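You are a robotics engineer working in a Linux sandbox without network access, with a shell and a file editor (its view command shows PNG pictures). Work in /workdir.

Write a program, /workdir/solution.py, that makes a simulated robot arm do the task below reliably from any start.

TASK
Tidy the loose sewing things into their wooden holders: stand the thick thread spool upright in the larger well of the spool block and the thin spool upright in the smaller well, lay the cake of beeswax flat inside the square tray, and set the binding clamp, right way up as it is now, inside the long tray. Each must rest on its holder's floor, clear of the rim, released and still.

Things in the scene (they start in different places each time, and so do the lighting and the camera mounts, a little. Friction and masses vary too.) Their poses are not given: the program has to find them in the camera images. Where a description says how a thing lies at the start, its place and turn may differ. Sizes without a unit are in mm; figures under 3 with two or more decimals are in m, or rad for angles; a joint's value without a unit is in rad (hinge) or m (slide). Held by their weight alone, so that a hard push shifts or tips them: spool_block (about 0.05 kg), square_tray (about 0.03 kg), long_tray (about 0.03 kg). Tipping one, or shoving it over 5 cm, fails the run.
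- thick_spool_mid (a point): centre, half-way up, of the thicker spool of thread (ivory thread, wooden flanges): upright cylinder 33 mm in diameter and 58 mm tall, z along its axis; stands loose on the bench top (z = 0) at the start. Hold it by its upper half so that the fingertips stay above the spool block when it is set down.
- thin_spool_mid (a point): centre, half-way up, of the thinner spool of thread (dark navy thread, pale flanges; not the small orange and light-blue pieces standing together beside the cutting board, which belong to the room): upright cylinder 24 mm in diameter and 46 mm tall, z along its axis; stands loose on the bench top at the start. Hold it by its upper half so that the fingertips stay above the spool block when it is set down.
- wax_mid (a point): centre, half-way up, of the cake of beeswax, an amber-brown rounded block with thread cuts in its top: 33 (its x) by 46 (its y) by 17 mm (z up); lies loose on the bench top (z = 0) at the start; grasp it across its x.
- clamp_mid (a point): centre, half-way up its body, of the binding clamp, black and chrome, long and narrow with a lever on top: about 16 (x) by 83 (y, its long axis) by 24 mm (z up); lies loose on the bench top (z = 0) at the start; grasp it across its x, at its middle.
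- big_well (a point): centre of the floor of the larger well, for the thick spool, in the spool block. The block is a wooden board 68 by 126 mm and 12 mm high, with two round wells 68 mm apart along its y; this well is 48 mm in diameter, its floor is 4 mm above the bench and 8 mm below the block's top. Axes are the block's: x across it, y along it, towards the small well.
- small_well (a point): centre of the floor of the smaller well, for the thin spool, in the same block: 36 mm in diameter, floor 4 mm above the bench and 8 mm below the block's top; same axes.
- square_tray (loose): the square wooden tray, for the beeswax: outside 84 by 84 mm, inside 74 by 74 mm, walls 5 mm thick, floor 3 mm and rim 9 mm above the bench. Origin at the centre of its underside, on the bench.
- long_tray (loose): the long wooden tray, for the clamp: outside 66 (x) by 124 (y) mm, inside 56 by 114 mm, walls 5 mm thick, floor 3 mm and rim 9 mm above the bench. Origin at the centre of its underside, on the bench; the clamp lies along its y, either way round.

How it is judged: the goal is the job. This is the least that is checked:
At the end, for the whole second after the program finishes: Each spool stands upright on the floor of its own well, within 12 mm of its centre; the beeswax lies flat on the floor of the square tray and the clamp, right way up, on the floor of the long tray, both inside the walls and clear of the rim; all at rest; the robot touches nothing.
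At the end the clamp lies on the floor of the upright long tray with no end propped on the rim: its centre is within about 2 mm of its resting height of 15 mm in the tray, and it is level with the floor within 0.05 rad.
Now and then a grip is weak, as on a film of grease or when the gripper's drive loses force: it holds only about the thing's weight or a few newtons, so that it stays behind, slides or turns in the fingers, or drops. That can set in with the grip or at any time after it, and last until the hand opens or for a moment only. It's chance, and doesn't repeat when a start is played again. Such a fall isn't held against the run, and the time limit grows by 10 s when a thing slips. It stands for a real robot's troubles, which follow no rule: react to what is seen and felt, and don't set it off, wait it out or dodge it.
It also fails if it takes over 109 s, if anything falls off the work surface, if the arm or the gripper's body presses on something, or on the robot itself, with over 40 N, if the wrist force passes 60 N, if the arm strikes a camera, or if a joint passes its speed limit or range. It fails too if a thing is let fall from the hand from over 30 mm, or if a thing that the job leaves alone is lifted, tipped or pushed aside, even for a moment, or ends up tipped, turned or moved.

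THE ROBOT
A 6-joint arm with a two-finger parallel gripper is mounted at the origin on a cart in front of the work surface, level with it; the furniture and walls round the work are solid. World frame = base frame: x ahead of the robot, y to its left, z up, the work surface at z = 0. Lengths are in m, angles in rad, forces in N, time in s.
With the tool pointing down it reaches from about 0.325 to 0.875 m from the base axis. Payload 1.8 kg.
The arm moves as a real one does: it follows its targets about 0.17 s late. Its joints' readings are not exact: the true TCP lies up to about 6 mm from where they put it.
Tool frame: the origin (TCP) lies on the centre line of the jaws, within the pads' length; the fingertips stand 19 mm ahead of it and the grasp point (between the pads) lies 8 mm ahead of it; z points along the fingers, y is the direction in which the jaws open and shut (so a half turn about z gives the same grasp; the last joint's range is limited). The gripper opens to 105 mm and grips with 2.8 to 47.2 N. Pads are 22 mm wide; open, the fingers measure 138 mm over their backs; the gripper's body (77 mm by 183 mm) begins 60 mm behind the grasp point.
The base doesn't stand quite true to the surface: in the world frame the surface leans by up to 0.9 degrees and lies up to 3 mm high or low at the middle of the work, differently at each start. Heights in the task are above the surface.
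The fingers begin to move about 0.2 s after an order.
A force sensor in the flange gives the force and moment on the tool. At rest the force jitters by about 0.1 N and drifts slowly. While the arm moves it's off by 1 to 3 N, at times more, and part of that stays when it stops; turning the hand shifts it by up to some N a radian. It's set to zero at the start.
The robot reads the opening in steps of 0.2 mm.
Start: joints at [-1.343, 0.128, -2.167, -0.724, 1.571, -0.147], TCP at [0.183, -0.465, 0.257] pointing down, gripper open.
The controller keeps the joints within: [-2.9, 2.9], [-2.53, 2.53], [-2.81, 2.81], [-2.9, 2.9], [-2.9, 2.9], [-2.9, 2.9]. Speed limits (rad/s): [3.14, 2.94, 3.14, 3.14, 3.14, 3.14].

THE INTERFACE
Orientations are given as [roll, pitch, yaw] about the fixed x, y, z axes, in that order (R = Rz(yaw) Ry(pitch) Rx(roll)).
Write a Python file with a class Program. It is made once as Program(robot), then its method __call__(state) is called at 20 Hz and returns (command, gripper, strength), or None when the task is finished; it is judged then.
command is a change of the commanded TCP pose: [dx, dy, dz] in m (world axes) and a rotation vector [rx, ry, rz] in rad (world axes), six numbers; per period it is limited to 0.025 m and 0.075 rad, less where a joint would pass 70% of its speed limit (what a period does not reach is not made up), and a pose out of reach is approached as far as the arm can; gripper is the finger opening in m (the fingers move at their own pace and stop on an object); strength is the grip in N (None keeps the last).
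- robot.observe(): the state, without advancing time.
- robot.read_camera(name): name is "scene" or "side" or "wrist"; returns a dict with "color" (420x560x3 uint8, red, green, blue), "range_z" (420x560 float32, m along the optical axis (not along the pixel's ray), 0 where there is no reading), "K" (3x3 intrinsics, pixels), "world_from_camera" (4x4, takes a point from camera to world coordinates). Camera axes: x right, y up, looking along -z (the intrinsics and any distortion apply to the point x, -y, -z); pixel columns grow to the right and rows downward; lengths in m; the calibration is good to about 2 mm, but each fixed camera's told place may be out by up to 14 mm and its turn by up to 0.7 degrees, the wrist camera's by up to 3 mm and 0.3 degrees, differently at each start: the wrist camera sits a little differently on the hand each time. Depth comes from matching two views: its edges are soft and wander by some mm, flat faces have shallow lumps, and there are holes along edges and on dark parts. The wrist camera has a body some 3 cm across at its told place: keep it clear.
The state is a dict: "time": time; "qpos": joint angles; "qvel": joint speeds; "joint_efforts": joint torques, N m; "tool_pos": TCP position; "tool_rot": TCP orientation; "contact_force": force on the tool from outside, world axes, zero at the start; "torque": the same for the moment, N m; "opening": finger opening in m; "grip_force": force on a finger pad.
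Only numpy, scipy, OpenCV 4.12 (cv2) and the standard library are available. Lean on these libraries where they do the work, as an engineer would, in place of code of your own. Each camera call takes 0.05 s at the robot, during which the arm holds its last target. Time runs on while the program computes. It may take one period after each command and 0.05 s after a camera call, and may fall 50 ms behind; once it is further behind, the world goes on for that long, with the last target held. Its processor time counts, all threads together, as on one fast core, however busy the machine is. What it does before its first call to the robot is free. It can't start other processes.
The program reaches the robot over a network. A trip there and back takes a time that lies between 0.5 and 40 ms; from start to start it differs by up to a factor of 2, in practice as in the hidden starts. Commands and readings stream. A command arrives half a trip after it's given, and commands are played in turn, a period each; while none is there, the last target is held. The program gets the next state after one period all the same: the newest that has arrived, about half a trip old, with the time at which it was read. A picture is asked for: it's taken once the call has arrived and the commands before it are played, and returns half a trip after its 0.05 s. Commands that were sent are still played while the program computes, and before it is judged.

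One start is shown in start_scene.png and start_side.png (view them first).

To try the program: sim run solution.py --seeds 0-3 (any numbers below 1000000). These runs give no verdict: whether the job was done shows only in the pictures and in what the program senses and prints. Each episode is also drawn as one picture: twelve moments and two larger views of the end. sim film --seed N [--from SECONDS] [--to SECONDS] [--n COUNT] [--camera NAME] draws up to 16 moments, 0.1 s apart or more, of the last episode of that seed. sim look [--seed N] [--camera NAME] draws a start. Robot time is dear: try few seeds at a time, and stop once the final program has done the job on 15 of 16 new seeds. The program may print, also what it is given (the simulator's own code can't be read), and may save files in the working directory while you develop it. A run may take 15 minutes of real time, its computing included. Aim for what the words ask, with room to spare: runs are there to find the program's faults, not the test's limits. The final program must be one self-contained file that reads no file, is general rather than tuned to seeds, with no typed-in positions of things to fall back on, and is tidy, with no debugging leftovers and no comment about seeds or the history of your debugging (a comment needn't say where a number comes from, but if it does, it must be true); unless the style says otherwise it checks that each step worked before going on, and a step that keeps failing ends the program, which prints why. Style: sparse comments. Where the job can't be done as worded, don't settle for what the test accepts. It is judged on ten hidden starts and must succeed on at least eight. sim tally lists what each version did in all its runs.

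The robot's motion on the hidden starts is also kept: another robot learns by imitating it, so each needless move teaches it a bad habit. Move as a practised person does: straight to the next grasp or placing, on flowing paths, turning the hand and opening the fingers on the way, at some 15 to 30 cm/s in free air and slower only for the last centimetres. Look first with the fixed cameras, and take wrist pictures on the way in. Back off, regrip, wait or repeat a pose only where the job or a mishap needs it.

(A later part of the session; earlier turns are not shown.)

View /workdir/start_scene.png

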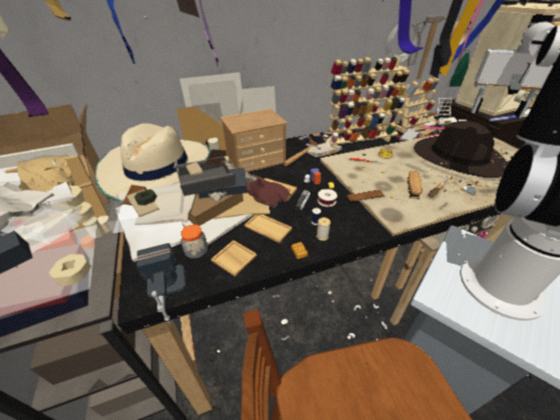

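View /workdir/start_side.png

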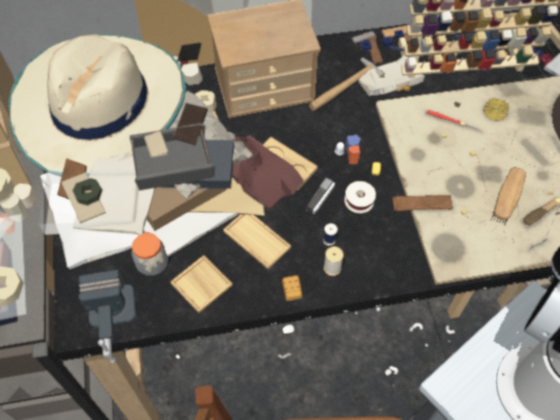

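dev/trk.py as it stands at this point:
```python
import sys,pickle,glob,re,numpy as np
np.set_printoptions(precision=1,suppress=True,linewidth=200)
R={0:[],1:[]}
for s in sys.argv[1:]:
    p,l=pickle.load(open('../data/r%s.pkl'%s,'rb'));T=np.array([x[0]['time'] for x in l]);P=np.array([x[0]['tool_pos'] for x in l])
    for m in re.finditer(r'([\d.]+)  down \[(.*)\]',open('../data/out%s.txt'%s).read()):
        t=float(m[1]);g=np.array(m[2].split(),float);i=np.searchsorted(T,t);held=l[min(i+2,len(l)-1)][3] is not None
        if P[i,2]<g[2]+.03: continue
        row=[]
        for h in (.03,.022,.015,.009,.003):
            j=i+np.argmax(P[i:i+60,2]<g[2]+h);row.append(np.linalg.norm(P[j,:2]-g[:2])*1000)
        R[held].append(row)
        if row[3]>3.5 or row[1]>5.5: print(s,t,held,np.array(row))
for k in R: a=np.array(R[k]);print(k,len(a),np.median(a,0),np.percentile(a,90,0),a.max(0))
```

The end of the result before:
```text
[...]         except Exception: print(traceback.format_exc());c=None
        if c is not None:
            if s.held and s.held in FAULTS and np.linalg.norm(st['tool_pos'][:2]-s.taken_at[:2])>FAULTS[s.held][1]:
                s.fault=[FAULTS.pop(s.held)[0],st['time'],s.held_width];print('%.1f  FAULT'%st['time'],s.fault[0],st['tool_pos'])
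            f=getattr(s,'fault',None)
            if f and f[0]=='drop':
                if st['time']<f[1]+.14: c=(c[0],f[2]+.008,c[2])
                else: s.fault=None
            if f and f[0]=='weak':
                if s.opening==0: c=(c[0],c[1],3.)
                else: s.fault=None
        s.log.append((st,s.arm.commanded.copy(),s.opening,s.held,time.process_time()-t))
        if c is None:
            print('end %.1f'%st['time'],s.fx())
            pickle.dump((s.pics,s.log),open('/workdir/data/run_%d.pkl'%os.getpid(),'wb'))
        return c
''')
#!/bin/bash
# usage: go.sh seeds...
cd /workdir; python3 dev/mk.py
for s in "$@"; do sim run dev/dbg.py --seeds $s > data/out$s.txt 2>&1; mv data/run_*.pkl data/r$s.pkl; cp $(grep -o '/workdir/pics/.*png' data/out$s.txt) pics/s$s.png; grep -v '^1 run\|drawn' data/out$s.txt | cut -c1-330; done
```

```bash
cd /workdir/dev && python3 trk.py 20 21 22 25 27 29 | tail -30; cat lg.py; python3 - <<'E'
import pickle,numpy as np
np.set_printoptions(precision=1,suppress=True,linewidth=200)
p,l=pickle.load(open('../data/r25.pkl','rb'))
for i in range(40,260):
    st,c=l[i][:2]
    if i>=4: print('%.2f'%st['time'],c[:3]*1000,(st['tool_pos']-c[:3])*1000,(st['tool_pos']-l[i-4][1][:3])*1000,np.array(st['qvel'])*100,l[i][3])
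E
```

```text
20 17.7 False [10.7  6.9  5.1  4.2  1.9]
21 15.6 False [4.8 4.5 4.1 3.7 2.4]
21 18.9 True [9.8 7.  5.3 2.7 0.6]
21 21.4 False [11.1  9.   8.1  6.1  2.9]
21 24.0 True [5.9 5.8 4.9 2.9 1.2]
21 26.1 False [7.6 6.1 5.4 3.5 1.3]
22 18.2 False [10.1  8.9  7.2  5.3  2.4]
25 9.2 False [6.  5.2 4.6 4.1 2.1]
25 12.4 True [3.8 3.8 3.7 3.7 2.2]
25 17.4 True [8.6 7.6 5.6 4.7 3. ]
25 19.7 False [5.4 5.  4.3 3.5 2.2]
25 21.9 True [7.9 8.  7.1 5.2 3.4]
27 13.7 False [8.  6.  5.2 3.7 1.3]
27 16.0 True [7.8 6.6 5.9 3.6 1.6]
27 18.3 False [8.4 6.5 5.8 4.  1.4]
29 12.5 False [7.  6.3 5.3 3.  0.7]
29 15.2 True [5.  2.1 3.2 4.  2.1]
29 17.7 False [7.4 6.2 5.3 4.1 1.8]
29 20.3 True [ 7.8  6.2  5.   2.9 69.3]
0 24 [4.5 3.9 2.7 2.7 1.3] [9.6 6.8 5.7 4.2 2.7] [11.1  9.   8.1  6.1  3.5]
1 25 [4.1 3.  2.6 1.8 1.1] [7.9 6.9 5.4 3.9 2.7] [ 9.8  8.   7.1  5.2 69.3]
import sys,pickle,numpy as np
np.set_printoptions(precision=1,suppress=True,linewidth=200)
p,l=pickle.load(open('../data/r%s.pkl'%sys.argv[1],'rb'));a,b=map(float,sys.argv[2:4]);prev=None
for st,c,o,h,t in l:
    if a<=st['time']<=b:
        v=0 if prev is None else np.linalg.norm(st['tool_pos']-prev['tool_pos'])/max(st['time']-prev['time'],1e-3)
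        print('%.2f'%st['time'],st['tool_pos']*1000,c[:3]*1000,'v%.2f'%v,'o%.1f/%.0f g%.1f'%(st['opening']*1000,o*1000,st['grip_force']),st['contact_force'],h,int(t*1000),'PIC' if any(x['st']['time']==st['time'] for x in p) else '')
    prev=st
2.21 [369.9  -3.5 213.8] [-23.7 -56.4   7. ] [-3.5 -6.6  2.4] [ 77.5  27.9  -0.4 -18.8   0.   94.2] None
2.32 [374.9   8.9 212.7] [-20.9 -42.7   3.3] [-0.7  7.2 -1.3] [ 59.3  27.3   8.8 -14.8  -0.1  65.7] None
2.37 [380.   21.4 211.5] [-22.7 -46.4   3.2] [-2.5  3.5 -1.4] [ 50.6  23.2   9.4 -13.3  -0.5  65.7] None
2.42 [385.   33.9 210.3] [-24.2 -50.3   3.8] [-4.  -0.4 -0.8] [ 54.7  24.7  13.  -15.1  -0.1  72. ] None
2.47 [390.1  46.3 209.2] [-24.9 -53.1   4.7] [-4.7 -3.3  0.1] [ 61.2  29.6  16.6 -16.   -0.1  77.5] None
2.52 [395.1  58.8 208. ] [-25.3 -54.9   5.4] [-5.1 -5.1  0.7] [ 65.2  34.3  19.8 -15.7  -0.2  81.1] None
2.57 [400.2  71.3 206.8] [-25.5 -56.    5.7] [-5.3 -6.1  1. ] [ 67.   38.3  23.  -14.9  -0.2  82.6] None
2.62 [405.2  83.7 205.6] [-25.6 -56.5   5.8] [-5.4 -6.7  1. ] [ 67.4  40.5  25.  -14.   -0.3  82.8] None
2.67 [410.3  96.2 204.5] [-25.7 -56.9   5.7] [-5.5 -7.   1. ] [ 66.2  42.2  27.8 -12.9   0.   82.4] None
2.72 [415.3 108.6 203.3] [-25.7 -57.2   5.7] [-5.5 -7.3  0.9] [ 64.7  42.9  30.5 -11.8   0.3  80.7] None
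2.77 [420.3 121.  201.8] [-25.7 -57.3   6. ] [-5.5 -7.5  0.9] [63.  43.1 32.7 -9.8  0.2 79.2] None
2.82 [425.3 133.3 199.7] [-25.6 -57.2   6.9] [-5.5 -7.7  0.9] [61.4 43.4 34.7 -7.9 -0.1 77.6] None
2.87 [430.2 145.3 196.7] [-25.4 -56.9   8.7] [-5.5 -7.8  1. ] [59.3 43.9 37.2 -7.   0.1 75.8] None
2.98 [434.9 157.  192.6] [-19.3 -41.8   9.5] [ 0.4  6.6 -1.2] [40.5 36.7 27.5 -5.  -0.4 47.8] None
3.03 [439.6 168.5 187.7] [-21.2 -45.2  12.5] [-1.9  2.3 -1.6] [34.1 30.9 24.  -5.3 -0.2 47.7] None
3.08 [444.3 179.8 182.1] [-22.6 -48.5  16.9] [-3.6 -1.9 -0.7] [ 36.3  33.9  28.  -11.1   0.1  52.3] None
3.13 [449.  191.  176.2] [-23.  -50.5  21.6] [-4.1 -4.8  1.1] [ 40.2  42.7  32.3 -17.3   0.   55.9] None
3.18 [453.8 202.2 170.3] [-22.9 -51.6  25.2] [-4.1 -6.4  2.9] [ 42.1  52.6  34.9 -20.7   0.1  58.1] None
3.23 [458.6 213.3 164.4] [-23.  -52.1  27.2] [-4.  -7.2  4. ] [ 42.4  59.9  36.4 -22.9   0.3  59.3] None
3.28 [463.3 224.5 158.5] [-23.1 -52.3  28. ] [-4.1 -7.6  4.4] [ 41.6  64.1  38.1 -23.4   0.1  60.5] None
3.33 [468.1 235.6 152.6] [-23.4 -52.4  28.2] [-4.3 -7.8  4.5] [ 40.6  65.8  39.9 -22.6  -0.1  61.2] None
3.38 [472.9 246.8 146.6] [-23.5 -52.5  28. ] [-4.4 -8.   4.3] [ 39.3  65.7  42.2 -20.9  -0.1  61.3] None
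3.43 [477.5 257.4 140.7] [-23.4 -52.1  27.9] [-4.5 -8.1  4.2] [ 37.7  64.4  44.6 -18.4   0.3  60.7] None
3.48 [481.6 266.8 134.7] [-22.7 -50.5  27.9] [-4.5 -8.1  4.1] [ 36.4  63.3  47.  -15.8  -0.2  60.3] None
3.53 [484.9 274.3 128.6] [-21.2 -46.9  28.2] [-4.5 -8.2  4.2] [ 35.3  61.9  48.6 -13.4  -0.2  58.2] None
3.58 [487.1 279.1 122.3] [-18.7 -40.9  28.5] [-4.5 -8.5  4.2] [ 33.2  60.1  48.5 -11.6  -0.   55.8] None
3.63 [488.4 281.6 116. ] [-15.5 -33.1  28.9] [-4.6 -8.9  4.1] [ 29.7  57.9  45.6 -12.1   0.5  50.6] None
3.68 [489.  282.5 109.5] [-12.2 -24.7  29.2] [-4.8 -9.1  4.1] [ 25.   54.2  39.3 -14.6   0.2  43.5] None
3.80 [489.2 282.3 103.1] [ -6.8 -10.2  21.1] [-2.4 -2.2 -4.4] [ 10.5  36.5  16.7 -13.6  -0.4  21.2] None
3.85 [489.3 282.   96.6] [-6.  -7.  22.7] [-3.8 -4.2 -3.1] [  6.5  27.2  10.9 -18.    0.2  16.6] None
3.90 [489.5 281.6  90.1] [-4.5 -4.4 25.9] [-3.3 -4.4  0. ] [  4.   25.6   8.2 -27.4  -0.   12.6] None
3.95 [489.6 281.2  83.7] [-2.9 -2.5 28.9] [-2.2 -3.7  3.1] [  1.9  28.5   3.8 -31.3  -0.    9.4] None
4.00 [489.7 280.8  77.3] [-2.1 -1.4 30.5] [-1.5 -3.   4.8] [  0.4  31.6   0.7 -33.   -0.2   6.4] None
4.05 [489.8 280.4  70.9] [-1.7 -0.8 31.1] [-1.2 -2.5  5.5] [  0.   34.1  -0.  -34.5   0.1   3.3] None
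4.10 [489.9 280.1  64.5] [-1.5 -0.4 31.3] [-1.  -2.   5.8] [ -0.2  35.7   0.4 -35.7   0.1   0.4] None
4.15 [490.  279.9  57.9] [-1.3 -0.2 31.6] [-1.  -1.4  5.8] [  0.3  36.1   0.2 -35.5  -0.1  -0.1] None
4.20 [490.  279.8  51.4] [-1.2 -0.  31.7] [-1.  -1.   5.8] [  0.2  35.9   0.  -36.    0.2  -0.1] None
4.25 [490.  279.8  45.3] [-1.3 -0.  31.4] [-1.1 -0.6  5.8] [ -0.2  36.1  -0.1 -36.2   0.1  -0. ] None
4.30 [490.  279.8  39.9] [-1.4 -0.1 30.2] [-1.4 -0.4  5.6] [  0.2  36.5  -0.  -35.2   0.1  -3.4] None
4.35 [490.  279.8  35.7] [-1.8 -0.2 27.8] [-1.8 -0.3  5.6] [ -0.2  36.8   0.2 -34.3   0.1  -2.8] None
4.40 [490.  279.8  32.4] [-2.3 -0.5 24.4] [-2.3 -0.5  5.4] [  0.   36.    2.4 -31.5  -0.   -1.6] None
4.45 [490.  279.8  29.7] [-2.5 -0.5 20.9] [-2.5 -0.5  5.3] [ -0.   33.5   3.6 -28.9  -0.1  -1.1] None
4.50 [490.  279.8  27.6] [-2.5 -0.5 17.5] [-2.5 -0.5  5.1] [  0.1  29.7   4.  -25.1   0.3  -2.2] None
4.55 [490.  279.8  25.7] [-2.3 -0.4 14.6] [-2.3 -0.4  4.6] [ -0.5  25.8   5.3 -22.1   0.   -1.3] None
4.60 [490.  279.8  24.3] [-2.  -0.3 12.1] [-2.  -0.3  3.9] [ -0.   21.8   5.1 -17.8  -0.   -1.1] None
4.65 [490.  279.8  23.4] [-1.6 -0.2  9.6] [-1.6 -0.2  3.3] [ -0.   17.8   4.7 -14.7  -0.1  -1. ] None
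4.70 [490.  279.8  22.9] [-1.3 -0.   7.4] [-1.3 -0.   2.8] [  0.1  14.7   3.8 -12.3  -0.1  -0.7] None
4.75 [490.  279.8  22.7] [-1.1  0.1  5.5] [-1.1  0.1  2.5] [-0.1 11.5  2.8 -9.4  0.2 -0.8] None
4.80 [490.  279.8  22.7] [-0.9  0.1  3.9] [-0.9  0.1  2.3] [-0.   8.3  2.2 -6.8 -0.  -0.5] None
4.85 [490.  279.8  22.7] [-0.8  0.2  2.7] [-0.8  0.2  2.1] [-0.1  5.6  1.5 -4.4 -0.2 -0.1] None
4.90 [490.  279.8  22.7] [-0.7  0.3  2. ] [-0.7  0.3  1.9] [-0.2  3.6  1.1 -2.8 -0.1 -0.3] None
4.95 [490.  279.8  22.7] [-0.5  0.3  1.7] [-0.5  0.3  1.7] [ 0.   1.6  0.8 -2.1  0.3 -0.2] None
5.00 [490.  279.8  22.7] [-0.4  0.3  1.6] [-0.4  0.3  1.6] [ 0.2  0.3  0.7 -1.2  0.  -0.2] None
5.05 [490.  279.8  22.7] [-0.3  0.4  1.6] [-0.3  0.4  1.6] [ 0.   0.5  0.3 -0.8 -0.4  0.1] None
5.10 [490.  279.8  22.7] [-0.2  0.4  1.6] [-0.2  0.4  1.6] [-0.1  0.4  0.  -0.3 -0.1  0.1] None
5.15 [490.  279.8  22.7] [-0.2  0.4  1.6] [-0.2  0.4  1.6] [ 0.1  0.5  0.2 -0.2 -0.   0.1] None
5.20 [490.  279.8  22.7] [-0.2  0.4  1.5] [-0.2  0.4  1.5] [ 0.1  0.5 -0.3  0.2 -1.6  0.6] None
5.25 [490.  279.8  22.7] [-0.2  0.4  1.5] [-0.2  0.4  1.5] [-0.2  0.2 -0.1  0.2 -0.  -0.5] None
5.30 [490.  279.8  22.7] [-0.2  0.5  1.5] [-0.2  0.5  1.5] [ 0.3 -0.  -0.2 -1.   0.4 -0.1] None
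5.35 [490.  279.8  23.3] [-0.1  0.5  0.9] [-0.1  0.5  1.4] [ 0.1 -0.1 -0.1 -0.3 -0.1 -0.2] clamp
5.40 [490.  279.8  25. ] [-0.1  0.5 -0.8] [-0.1  0.5  1.4] [-0.1  0.5 -0.  -0.   0.1  0. ] clamp
5.45 [490.  279.8  28.4] [-0.1  0.4 -4.2] [-0.1  0.4  1.4] [ 0.1 -0.1 -0.1 -0.1  0.1 -0.2] clamp
5.50 [490.  279.8  34. ] [-0.1  0.5 -9.8] [-0.1  0.5  1.4] [-0.2 -0.   0.2  0.1  0.  -0.1] clamp
5.55 [490.1 279.6  40.8] [ -0.3   0.7 -16.6] [-0.1  0.5  0.9] [ 0.   0.1  0.1 -0.2 -0.1 -0.1] clamp
5.60 [490.5 278.9  47.7] [ -0.7   1.3 -23.3] [-0.2  0.4 -0.6] [ 0.2 -6.2  0.5  9.6 -0.1 -0.3] clamp
5.65 [491.3 277.6  53.7] [ -1.8   2.5 -27.9] [-0.5  0.3 -2.5] [  0.1 -18.4   0.1  25.6   0.1  -2.8] clamp
5.70 [492.6 275.3  57.7] [ -2.6   4.6 -27.7] [-0.   0.2 -4. ] [ -2.2 -31.1  -0.2  29.8   0.3 -10.3] clamp
5.75 [494.3 272.4  60.1] [ -2.6   7.5 -23. ] [ 1.6  0.3 -3.8] [ -3.  -39.1  -0.3  28.2  -0.3 -23.9] clamp
5.80 [496.3 269.   61.4] [ -2.3  10.7 -16.1] [ 3.5  0.8 -2.5] [ -4.5 -38.3  -0.3  26.    0.2 -45.1] clamp
5.85 [498.4 265.4  62.2] [-2.3 13.6 -9.4] [ 4.8  1.4 -1. ] [ -6.8 -32.8  -2.4  22.3   0.2 -68.6] clamp
5.90 [500.6 261.7  62.9] [-2.8 15.5 -4.6] [5.2 1.9 0.6] [ -9.1 -24.1  -1.7  18.1  -0.3 -91.8] clamp
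6.02 [502.7 258.1  63.7] [-1.2 13.1  1. ] [ 7.2 -1.3  4.6] [ -9.5  -7.    0.1   7.6  -0.2 -78.7] clamp
6.07 [504.8 254.4  64.5] [-2.3 14.4  0.9] [ 6.2 -0.2  4. ] [ -8.6  -3.5   0.1   6.    0.2 -88.6] clamp
6.12 [506.9 250.8  65.2] [-3.4 15.7  0.3] [5.1 1.1 3.4] [ -10.    -2.3   -0.     5.7    0.  -106.4] clamp
6.17 [509.1 247.1  66. ] [-4.4 16.4 -0.4] [4.1 1.8 2.7] [ -12.    -2.4    0.     5.1   -0.2 -121.2] clamp
6.22 [511.2 243.5  66.8] [-5.  16.8 -0.9] [3.5 2.2 2.2] [ -13.3   -2.9    0.     5.2    0.2 -130.3] clamp
6.27 [513.2 239.8  67.6] [-5.5 16.9 -1.3] [3.  2.3 1.8] [ -14.1   -3.5    0.     5.6   -0.4 -136.4] clamp
6.32 [515.3 236.1  68.3] [-5.8 16.9 -1.5] [2.5 2.3 1.6] [ -14.5   -3.7    0.2    5.3   -0.1 -140.4] clamp
6.37 [517.4 232.5  69. ] [-6.2 16.8 -1.6] [2.1 2.2 1.4] [ -14.5   -3.8    0.4    5.8    0.1 -142.4] clamp
6.42 [519.4 228.8  69.5] [-6.5 16.7 -1.6] [1.7 2.  1.1] [ -14.5   -4.    -0.     5.5   -0.  -143.9] clamp
6.47 [521.5 225.1  69.8] [-7.  16.5 -1.4] [1.3 1.9 0.9] [ -14.4   -3.6    0.2    5.6    0.  -144.4] clamp
6.52 [523.6 221.5  69.8] [-7.4 16.4 -0.9] [0.8 1.7 0.6] [ -14.8   -3.5    0.2    5.5    0.2 -144.4] clamp
6.57 [525.7 217.8  69.7] [-8.  16.2 -0.5] [0.3 1.5 0.3] [ -14.5   -2.6    0.1    4.5    0.  -144.7] clamp
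6.62 [527.8 214.2  69.5] [-8.6 16.  -0.1] [-0.2  1.4 -0.1] [ -14.7   -2.     0.     4.2   -0.1 -144.8] clamp
6.67 [529.9 210.5  69.3] [-9.2 15.8  0.2] [-0.8  1.2 -0.4] [ -14.5   -0.8   -0.     3.2    0.1 -144.8] clamp
6.72 [532.  206.9  69. ] [-9.9 15.6  0.2] [-1.5  1.  -0.6] [ -14.5    0.3    2.3    3.5    0.1 -145.2] clamp
6.77 [534.1 203.2  68.8] [-9.9 15.6  0.6] [-1.5  1.  -0.3] [ -14.8    0.3    3.4    1.8   -0.1 -145. ] clamp
6.82 [536.2 199.6  68.5] [-9.6 15.7  1.3] [-1.2  1.1  0.3] [ -14.5    0.3    4.     1.6    0.3 -145.1] clamp
6.87 [538.3 195.9  68.3] [-9.4 15.8  2. ] [-1.   1.2  1. ] [ -14.4   -0.1    4.1    1.7   -0.1 -144.9] clamp
6.98 [540.4 192.2  68.1] [-6.3 11.5  3.2] [ 2.1 -3.1  2.2] [-10.5   0.1   3.    1.3  -0.  -95.7] clamp
7.03 [542.5 188.6  67.8] [-6.9 12.8  3.8] [ 1.5 -1.8  2.8] [ -9.   -0.1   2.6   1.7   0.1 -98.2] clamp
7.08 [544.6 184.9  67.6] [-7.5 14.1  4.3] [ 0.9 -0.5  3.3] [  -9.8    0.2    3.5    1.9    0.1 -111.7] clamp
7.13 [546.5 181.5  67.3] [-7.6 14.8  4.9] [0.6 0.4 3.9] [ -11.3   -0.2    4.3    1.9   -0.2 -123.8] clamp
7.18 [548.1 178.6  66.7] [-7.2 14.6  6. ] [0.5 1.  4.7] [ -12.7    0.     4.8    2.     0.  -132.1] clamp
7.23 [549.3 176.4  65.2] [-6.1 13.5  8. ] [0.7 1.3 5.4] [ -13.1    0.7    5.2    1.9   -0.1 -133.8] clamp
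7.28 [550.  175.1  62.5] [-4.7 11.4 10.8] [0.7 1.6 5.7] [ -12.9    2.4    5.2    2.    -0.  -128.9] clamp
7.33 [550.3 174.4  58.2] [-3.1  8.9 14.8] [0.7 1.7 5.7] [ -12.     4.     4.6   -0.     0.1 -116.3] clamp
7.38 [550.4 174.2  53. ] [-1.7  6.1 19.1] [0.6 1.7 5.4] [-10.1   6.9   4.1  -0.2  -0.1 -96.3] clamp
7.43 [550.4 174.2  47.6] [-0.9  3.7 22.5] [0.2 1.5 5. ] [ -7.5  11.1   3.5   0.1   0.  -72.9] clamp
7.48 [550.4 174.2  42.9] [-0.8  1.9 24. ] [-0.4  1.   4.4] [ -5.5  17.    2.4  -8.7   0.2 -50.6] clamp
7.53 [550.4 174.2  39.2] [-0.3  0.8 24.1] [-0.2  0.6  5.1] [ -3.3  22.3   2.6 -20.7   0.  -32.5] clamp
7.58 [550.4 174.2  36.2] [ 0.1  0.2 22.7] [0.1 0.2 6. ] [ -1.8  26.6   3.2 -24.4   0.1 -19.4] clamp
7.63 [550.4 174.2  33.8] [ 0.3 -0.1 20. ] [ 0.3 -0.1  6.2] [ -0.9  29.2   3.6 -23.8  -0.3 -11.4] clamp
7.68 [550.4 174.2  31.6] [ 0.1 -0.3 16.6] [ 0.1 -0.3  5.3] [ -0.3  28.3   3.2 -20.3   0.   -6.4] clamp
7.73 [550.4 174.2  29.6] [-0.4 -0.4 13.2] [-0.4 -0.4  3.7] [ -0.   24.6   2.7 -17.8   0.2  -3.7] clamp
7.78 [550.4 174.2  27.9] [-0.8 -0.5 10.5] [-0.8 -0.5  2.2] [  0.3  20.2   2.4 -15.6   0.3  -2. ] clamp
7.83 [550.4 174.2  26.7] [-0.9 -0.5  8.4] [-0.9 -0.5  1.3] [ -0.1  16.1   2.  -13.9   0.2  -1.1] clamp
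7.88 [550.4 174.2  26. ] [-0.7 -0.5  6.8] [-0.7 -0.5  1.2] [ -0.3  12.2   2.2 -11.8  -0.1  -0.6] clamp
7.93 [550.4 174.2  25.7] [-0.5 -0.5  5.3] [-0.5 -0.5  1.4] [-0.1 10.1  1.9 -9.8 -0.1 -0.3] clamp
7.98 [550.4 174.2  25.6] [-0.3 -0.5  3.9] [-0.3 -0.5  1.6] [-0.2  7.9  1.2 -7.7 -0.   0.1] None
8.03 [550.4 174.2  25.6] [-0.1 -0.5  2.8] [-0.1 -0.5  1.7] [-0.4  6.3  1.2 -5.4 -0.1 -0. ] None
8.08 [550.4 174.2  25.6] [-0.  -0.5  2. ] [-0.  -0.5  1.6] [-0.1  3.8  0.9 -4.2  0.2  0.2] None
8.13 [550.4 174.2  25.6] [ 0.3 -0.4  1.8] [ 0.3 -0.4  1.8] [-0.2  1.5  1.1 -3.8  0.1  0. ] None
8.18 [550.4 174.2  25.6] [ 0.5 -0.4  1.9] [ 0.5 -0.4  1.9] [ 0.1  0.6  0.3 -1.3  0.1  0. ] None
8.23 [550.4 174.2  26.1] [ 0.5 -0.4  1.2] [ 0.5 -0.4  1.8] [-0.1  0.5  0.3  0.1  0.4  0. ] None
8.28 [550.4 174.2  27.8] [ 0.5 -0.4 -0.6] [ 0.5 -0.4  1.6] [-0.3  0.4  0.1  0.2 -0.  -0. ] None
8.33 [550.4 174.2  31.2] [ 0.5 -0.4 -4.1] [ 0.5 -0.4  1.6] [-0.3 -0.2 -0.2  0.1  0.2  0. ] None
8.38 [550.  173.8  36.7] [ 0.8 -0.1 -9.5] [ 0.5 -0.5  1.6] [-0.2 -0.2  0.1  0.5 -0.1 -0.1] None
8.43 [548.8 172.5  43.3] [  2.1   1.3 -16.2] [ 0.5 -0.5  1. ] [0.1 0.  0.1 0.1 0.2 0.1] None
8.48 [546.1 169.6  50.4] [  4.8   4.1 -22.9] [ 0.6 -0.4 -0.3] [-0.1 -5.6  1.3  5.3  0.1  0.2] None
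8.53 [541.5 164.6  57.1] [  9.5   8.9 -27.8] [ 0.6 -0.6 -1.9] [ -1.5 -18.2   0.1  21.8  -0.1  -4.8] None
8.58 [535.1 157.7  62.9] [ 16.3  15.4 -29.1] [ 1.3 -0.7 -2.8] [ -2.6 -31.4  -8.4  20.5   0.4  -3.7] None
8.63 [527.4 149.4  68. ] [ 23.4  22.3 -27.5] [ 2.  -0.8 -2.9] [ -5.8 -41.2 -20.4  14.4  -0.1  -7.1] None
8.68 [518.9 140.3  72.8] [ 29.9  28.7 -24.7] [ 2.7 -0.6 -2.4] [-10.2 -45.9 -32.5   7.   -0.3 -11.8] None
8.73 [510.3 131.   77.3] [ 35.1  33.7 -21.8] [ 3.9  0.1 -1.6] [-15.6 -47.4 -43.6   0.1   0.1 -16.6] None
8.78 [501.6 121.7  81.6] [ 38.1  37.  -20. ] [ 4.7  1.  -1.2] [-20.2 -47.  -53.8  -0.1  -0.2 -20.7] None
8.89 [492.9 112.2  85.4] [ 31.   30.2 -13.9] [-3.5 -7.   3.6] [-21.7 -38.  -48.2 -12.5   0.1 -18.3] None
8.94 [484.  102.7  88.6] [ 34.9  33.8 -12.9] [-0.  -3.9  3. ] [-19.8 -30.3 -42.8 -15.1  -0.  -20.8] None
8.99 [475.   93.   91.2] [ 38.2  37.2 -12.3] [ 3.  -0.8  1.5] [-22.8 -29.9 -50.4 -18.5  -0.3 -25. ] None
9.04 [466.   83.2  93.3] [ 40.1  39.5 -11.9] [ 4.5  1.1 -0.3] [-27.3 -32.4 -58.1 -22.    0.2 -28.7] None
9.09 [456.9  73.4  95.1] [ 41.2  41.  -11. ] [ 5.2  2.2 -1.3] [-31.9 -35.  -62.6 -26.2  -0.  -32.4] None
9.14 [448.2  64.1  96.7] [41.6 41.3 -9.6] [ 5.8  2.7 -1.5] [-35.2 -35.2 -65.1 -31.3   0.  -35.2] None
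9.19 [440.6  55.8  97.8] [40.9 40.1 -7.7] [ 6.4  3.  -1. ] [-37.4 -33.1 -65.5 -34.2   0.2 -37.7] None
9.24 [434.5  49.3  97.7] [38.4 37.1 -4.9] [ 6.8  3.1 -0.5] [-39.4 -30.2 -64.6 -35.8  -0.1 -39.3] None
9.29 [430.5  45.   95.8] [33.7 31.9 -0.9] [ 7.3  3.4 -0.2] [-40.1 -26.6 -62.5 -36.8  -0.3 -39.5] None
9.34 [428.4  42.7  91.9] [27.7 25.1  4.8] [ 7.8  3.7 -0.1] [-38.5 -20.6 -57.2 -37.4  -0.1 -37.1] None
9.39 [427.6  41.8  86.4] [21.3 17.9 11.5] [8.3 3.9 0.1] [-34.  -12.4 -48.5 -39.   -0.  -32.3] None
9.44 [427.4  41.7  80.1] [15.7 11.4 18.2] [8.7 3.8 0.6] [-27.1  -0.2 -38.  -42.5  -0.  -25.3] None
9.49 [427.4  41.7  73.8] [11.9  6.5 24.5] [8.8 3.1 2.5] [-19.9   8.5 -27.1 -47.3   0.  -17.9] None
9.54 [427.4  41.7  68.3] [10.1  3.1 29.2] [9.1 2.1 5.5] [-12.6  24.8 -17.3 -52.5  -0.2 -12.1] None
9.59 [427.4  41.7  63.9] [ 9.   1.1 30.4] [8.8 0.9 7.9] [ -7.5  40.8 -10.2 -54.4   0.1  -7.4] None
9.64 [427.4  41.7  60.5] [ 8.  -0.  28.5] [ 8.  -0.   8.9] [ -3.8  50.9  -5.6 -52.7   0.2  -4.7] None
9.69 [427.4  41.7  57.8] [ 6.9 -0.6 24.9] [ 6.9 -0.6  8.9] [ -1.9  52.4  -2.2 -48.5   0.1  -2.3] None
9.74 [427.4  41.7  55.5] [ 5.9 -0.8 20.7] [ 5.9 -0.8  7.9] [ -0.8  48.3  -1.1 -42.4   0.4  -1.5] None
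9.79 [427.4  41.7  53.6] [ 5.1 -0.9 17. ] [ 5.1 -0.9  6.7] [ -0.6  40.9  -0.1 -35.7  -0.3  -0.8] None
9.84 [427.4  41.7  52.1] [ 4.5 -0.9 13.9] [ 4.5 -0.9  5.6] [ -0.2  32.7  -0.1 -29.6  -0.4  -0.6] None
9.89 [427.4  41.7  51.2] [ 4.1 -0.9 11.5] [ 4.1 -0.9  4.9] [ -0.3  26.4   0.  -26.7   0.1   0.1] None
9.94 [427.4  41.7  50.7] [ 4.  -0.9  9.5] [ 4.  -0.9  4.6] [ -0.1  21.9   0.  -22.4   0.4  -0.5] None
9.99 [427.4  41.7  50.5] [ 3.6 -0.8  7.5] [ 3.6 -0.8  4.3] [  0.1  18.   -2.5 -18.2  -0.2  -0.1] None
10.04 [427.4  41.7  50.4] [ 2.7 -0.8  5.5] [ 2.7 -0.8  3.7] [ -0.1  13.9  -2.1 -12.6   0.   -0.2] None
10.09 [427.4  41.7  50.4] [ 1.9 -0.7  3.9] [ 1.9 -0.7  3.1] [-0.2  9.8 -1.5 -8.8  0.2  0.2] None
10.14 [427.4  41.7  50.4] [ 1.4 -0.7  2.8] [ 1.4 -0.7  2.6] [ 0.   6.3 -1.2 -5.8 -0.2  0. ] None
10.19 [427.4  41.7  50.4] [ 1.2 -0.6  2.2] [ 1.2 -0.6  2.2] [ 0.2  3.2 -1.1 -3.4  0.1 -0.2] None
10.24 [427.4  41.7  50.4] [ 1.  -0.6  1.9] [ 1.  -0.6  1.9] [ 0.1  1.6 -0.6 -2.5 -0.2 -0.1] None
10.29 [427.4  41.7  50.4] [ 0.9 -0.6  1.8] [ 0.9 -0.6  1.8] [ 0.1  0.7 -0.6 -1.5  0.3 -0.5] None
10.34 [427.4  41.7  50.4] [ 0.9 -0.6  1.8] [ 0.9 -0.6  1.8] [ 0.1  0.8 -0.3 -1.2  0.4  0.3] None
10.39 [427.4  41.7  50.4] [ 0.8 -0.6  1.7] [ 0.8 -0.6  1.7] [ 0.1  0.3 -0.3 -0.7  0.  -0.1] None
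10.44 [427.4  41.7  50.4] [ 0.7 -0.6  1.6] [ 0.7 -0.6  1.6] [ 0.2  0.6 -0.4 -0.4  0.4 -0. ] None
10.49 [427.4  41.7  50.4] [ 0.6 -0.6  1.5] [ 0.6 -0.6  1.5] [-0.1  0.6 -0.3 -1.3  0.6 -0.3] None
10.54 [427.4  41.7  50.4] [ 0.6 -0.6  1.5] [ 0.6 -0.6  1.5] [-0.3  0.5  0.1 -0.6 -0.  -0.2] None
10.59 [427.4  41.7  51. ] [ 0.6 -0.6  1. ] [ 0.6 -0.6  1.5] [ 0.1  0.4 -0.2 -0.6 -0.1  0.1] thick spool
10.64 [427.4  41.7  52.7] [ 0.6 -0.6 -0.7] [ 0.6 -0.6  1.5] [-0.   0.5 -0.4 -0.2 -0.1 -0.2] thick spool
10.69 [427.4  41.7  56.1] [ 0.6 -0.6 -4.1] [ 0.6 -0.6  1.5] [ 0.1 -0.1  0.   0.   0.   0.1] thick spool
10.74 [427.4  41.7  61.7] [ 0.6 -0.6 -9.7] [ 0.6 -0.6  1.5] [ 0.2  0.1 -0.4  0.2  0.  -0.1] thick spool
10.79 [428.   41.2  68.7] [ -0.1  -0.2 -16.8] [ 0.5 -0.6  1. ] [ 0.  -1.4 -1.1  1.5  0.2 -0.1] thick spool
10.84 [429.9  39.9  76.4] [ -3.    1.2 -24.3] [-0.5 -0.5 -0.7] [  0.  -14.4  -2.4  26.3   0.   -0.4] thick spool
10.89 [433.7  37.3  83.7] [ -8.2   4.  -30.4] [-1.9 -0.4 -2.8] [  0.  -32.2  -2.   39.9   0.   -0.1] thick spool
10.94 [440.1  32.8  90. ] [-14.7   8.5 -32.7] [-2.1 -0.4 -4.4] [ -0.5 -48.9   0.2  50.8   0.5  -4.1] thick spool
10.99 [448.4  26.9  95.4] [-22.8  13.8 -32.4] [-2.4 -0.5 -5.8] [ -4.1 -59.8  -0.2  63.9  -0.   -4.8] thick spool
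11.04 [458.1  20.2 100.2] [-32.4  19.3 -31. ] [-4.2 -0.4 -7.1] [ -8.  -63.6   7.6  75.8   0.3  -9.2] thick spool
11.09 [468.5  12.9 104.7] [-39.9  24.2 -28.7] [-5.1 -0.1 -7.7] [-12.5 -60.3  25.4  82.2  -0.  -13.6] thick spool
11.14 [479.    5.6 109.2] [-44.3  27.8 -26.2] [-5.4  0.6 -6.9] [-17.1 -51.9  39.9  84.9   0.1 -17.9] thick spool
11.26 [489.4  -1.7 113.8] [-35.8  23.1 -17. ] [ 5.1 -5.6  1.4] [-17.1 -25.3  40.   57.    0.3 -14.5] thick spool
11.31 [499.8  -9.  118.3] [-40.2  26.1 -18. ] [ 1.4 -3.1  0.1] [-15.4 -15.3  36.5  56.1   0.2 -15.8] thick spool
11.36 [510.3 -16.3 122.7] [-45.   29.  -20.4] [-3.3 -0.2 -2.4] [-17.1 -11.6  45.8  65.4   0.2 -18.1] thick spool
11.41 [520.8 -23.5 126.9] [-48.3  31.  -22.2] [-6.4  1.8 -4.6] [-19.6 -10.1  56.2  70.6   0.2 -20.3] thick spool
11.46 [531.5 -30.8 130.6] [-50.   32.1 -22.7] [-7.9  3.  -5.9] [-20.9  -9.1  63.   72.6  -0.1 -20.4] thick spool
11.51 [542.3 -38.2 133.6] [-50.9  32.8 -21.8] [-8.5  3.6 -6.5] [-21.4  -7.1  67.1  72.9  -0.1 -21.2] thick spool
11.56 [553.2 -45.6 136. ] [-51.5  33.2 -20. ] [-8.6  3.9 -6.7] [-21.   -3.6  70.1  71.5  -0.  -20.9] thick spool
11.61 [564.2 -53.1 137.9] [-51.9  33.6 -17.7] [-8.5  4.  -6.6] [-20.6   0.7  72.   69.2   0.3 -20.1] thick spool
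11.66 [575.2 -60.7 139.6] [-52.   33.9 -14.6] [-8.3  4.  -5.6] [-19.2   0.3  73.9  65.9   0.2 -19.5] thick spool
11.71 [586.2 -68.4 141.1] [-51.6  34.1 -10.7] [-7.6  3.9 -3.2] [-19.3   5.6  75.7  61.1   0.2 -19.1] thick spool
11.76 [597.2 -76.  142.6] [-51.1  34.2  -7.7] [-7.1  3.8 -1.1] [-18.4  13.4  77.1  58.1  -0.1 -18.5] thick spool
11.81 [608.3 -83.7 144.2] [-51.   34.4  -6.1] [-6.9  3.8  0.1] [-18.1  20.6  78.3  56.5  -0.2 -17.9] thick spool
11.86 [619.  -91.1 145.5] [-50.8  34.3  -5.5] [-6.9  3.9  0.4] [-17.4  25.8  79.6  55.    0.2 -16.6] thick spool
11.91 [628.8 -97.9 146.2] [-49.7  33.6  -4.8] [-7.1  4.   0.2] [-16.6  28.5  80.6  54.7  -0.4 -16.8] thick spool
11.96 [ 637.  -103.6  145.6] [-47.1  31.6  -3.1] [-7.3  4.1 -0.1] [-16.   30.2  81.6  53.5  -0.1 -15.7] thick spool
12.01 [ 642.9 -107.6  143.3] [-42.1  28.2   0.3] [-7.5  4.2 -0.5] [-15.1  30.9  80.9  50.3  -0.4 -14.8] thick spool
12.06 [ 646.3 -109.9  139.3] [-35.   23.2   5.4] [-7.8  4.4 -0.8] [-13.7  31.4  76.7  44.6   0.5 -13.2] thick spool
12.11 [ 647.9 -110.9  133.9] [-27.   17.5  11.3] [-8.   4.5 -0.9] [-11.8  31.4  67.9  34.6  -0.2 -11.2] thick spool
12.22 [ 648.4 -111.2  127.7] [-12.7   7.2  14.7] [-1.3 -0.4 -3.2] [-6.1 25.4 33.6 12.  -0.3 -5.6] thick spool
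12.27 [ 648.4 -111.1  121.2] [-9.4  4.6 18.5] [-3.9  1.1 -3.6] [-3.6 20.4 21.5  4.6  0.1 -3.8] thick spool
12.32 [ 648.5 -111.   114.7] [-6.9  2.8 22.4] [-4.7  1.6 -2.1] [-2.1 19.9 16.9 -0.2 -0.2 -2.8] thick spool
12.37 [ 648.6 -110.6  108.3] [-5.5  1.4 24.8] [-4.8  1.7 -0.8] [-1.1 22.3 10.3 -1.3  0.2 -1.4] thick spool
12.42 [ 648.6 -110.   102. ] [-4.5  0.3 26.1] [-4.3  1.4  0.4] [ -0.4  25.1   4.6 -23.3  -0.   -0.5] thick spool
12.47 [ 648.7 -109.2   95.6] [-3.3 -1.  27.2] [-3.   1.   1.6] [  0.3  27.7   1.8 -29.4  -0.2   0.2] thick spool
12.52 [ 648.7 -108.3   89.2] [-2.4 -2.1 27.5] [-2.2  0.5  2. ] [ -0.1  28.9   0.1 -30.   -0.   -0. ] thick spool
12.57 [ 648.7 -107.8   82.9] [-1.9 -2.8 27.4] [-1.7  0.   1.9] [ -0.   29.4   0.4 -30.   -0.1   0.1] thick spool
12.62 [ 648.7 -107.4   76.8] [-1.4 -3.3 27.1] [-1.3 -0.8  1.9] [  0.2  28.4   0.3 -30.3   0.5   0. ] thick spool
12.67 [ 648.8 -107.3   71.4] [-0.9 -3.6 26.3] [-0.8 -1.7  2.1] [ -0.1  28.4   0.2 -30.8  -0.1   0.4] thick spool
12.72 [ 648.8 -107.3   67.1] [-0.5 -3.7 24.6] [-0.4 -2.7  2.4] [ -0.1  27.6  -0.  -29.1   0.2  -0. ] thick spool
12.77 [ 648.8 -107.3   63.7] [-0.2 -3.8 22. ] [-0.2 -3.3  2.8] [  0.   26.9  -0.1 -28.1  -0.5   1.7] thick spool
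12.82 [ 648.8 -107.3   61. ] [-0.1 -3.8 18.8] [-0.1 -3.7  2.9] [  0.4  25.2   0.2 -25.2   0.3   1.6] thick spool
12.87 [ 648.8 -107.3   58.6] [-0.3 -3.8 15.6] [-0.3 -3.8  2.8] [  0.3  22.9   0.2 -21.6  -0.    1. ] thick spool
12.92 [ 648.8 -107.3   56.5] [-0.4 -3.7 13. ] [-0.4 -3.7  2.4] [  0.   19.1   0.1 -18.    0.1   1.1] thick spool
12.97 [ 648.8 -107.3   54.6] [-0.6 -3.7 11. ] [-0.6 -3.7  1.9] [ -0.1  15.2   0.1 -15.6   0.    0.8] thick spool
13.02 [ 648.8 -107.3   53. ] [-0.6 -3.7  9.5] [-0.6 -3.7  1.6] [ -0.1  12.2   0.1 -12.8   0.2   0.5] thick spool
13.07 [ 648.8 -107.3   52. ] [-0.6 -3.7  8.1] [-0.6 -3.7  1.5] [ -0.2  10.3   0.3 -11.2   0.2   0.5] thick spool
13.12 [ 648.8 -107.3   51.5] [-0.6 -3.4  6.7] [-0.6 -3.4  1.7] [ 1.6  9.  -0.3 -9.6 -0.   0.1] thick spool
13.17 [ 648.8 -107.3   51.2] [-0.5 -2.8  5.1] [-0.5 -2.8  1.8] [ 2.3  7.7 -0.2 -7.4  0.   0. ] thick spool
13.22 [ 648.8 -107.3   51.2] [-0.5 -2.1  3.6] [-0.5 -2.1  1.8] [ 1.9  6.3 -0.3 -5.4 -0.3  0.3] None
13.27 [ 648.8 -107.3   51.2] [-0.5 -1.5  2.4] [-0.5 -1.5  1.5] [ 1.5  4.2  0.1 -4.  -0.1  0.5] None
13.32 [ 648.8 -107.3   51.2] [-0.5 -1.1  1.5] [-0.5 -1.1  1.3] [ 1.   2.8  0.3 -2.6  0.1  0.1] None
13.37 [ 648.8 -107.3   51.2] [-0.4 -0.9  1.3] [-0.4 -0.9  1.2] [ 0.8  1.5 -0.6 -3.4 -0.8 -0.3] None
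13.42 [ 648.8 -107.3   51.2] [-0.2 -0.7  1.3] [-0.2 -0.7  1.3] [ 0.5  0.   0.1 -0.6  0.4  0.2] None
13.47 [ 648.8 -107.3   51.8] [-0.3 -0.6  0.6] [-0.3 -0.6  1.2] [ 0.5  0.3  0.2 -0.1 -0.2 -0.2] None
13.52 [ 648.8 -107.3   53.4] [-0.3 -0.5 -1.1] [-0.3 -0.5  1.1] [ 0.2  0.2 -0.4  0.2 -0.5  0.3] None
13.57 [ 648.8 -107.3   56.8] [-0.3 -0.4 -4.6] [-0.3 -0.4  1.1] [-0.1  0.3 -0.1  0.1  0.2  0.1] None
13.62 [ 648.8 -107.3   62.4] [ -0.3  -0.4 -10.2] [-0.3 -0.4  1.1] [ 0.4  0.2 -0.2 -0.1 -0.1  0.1] None
13.67 [ 648.4 -107.    69.5] [  0.1  -0.7 -17.2] [-0.3 -0.4  0.5] [ 0.2  0.2 -0.1  0.3 -0.2  0.3] None
```

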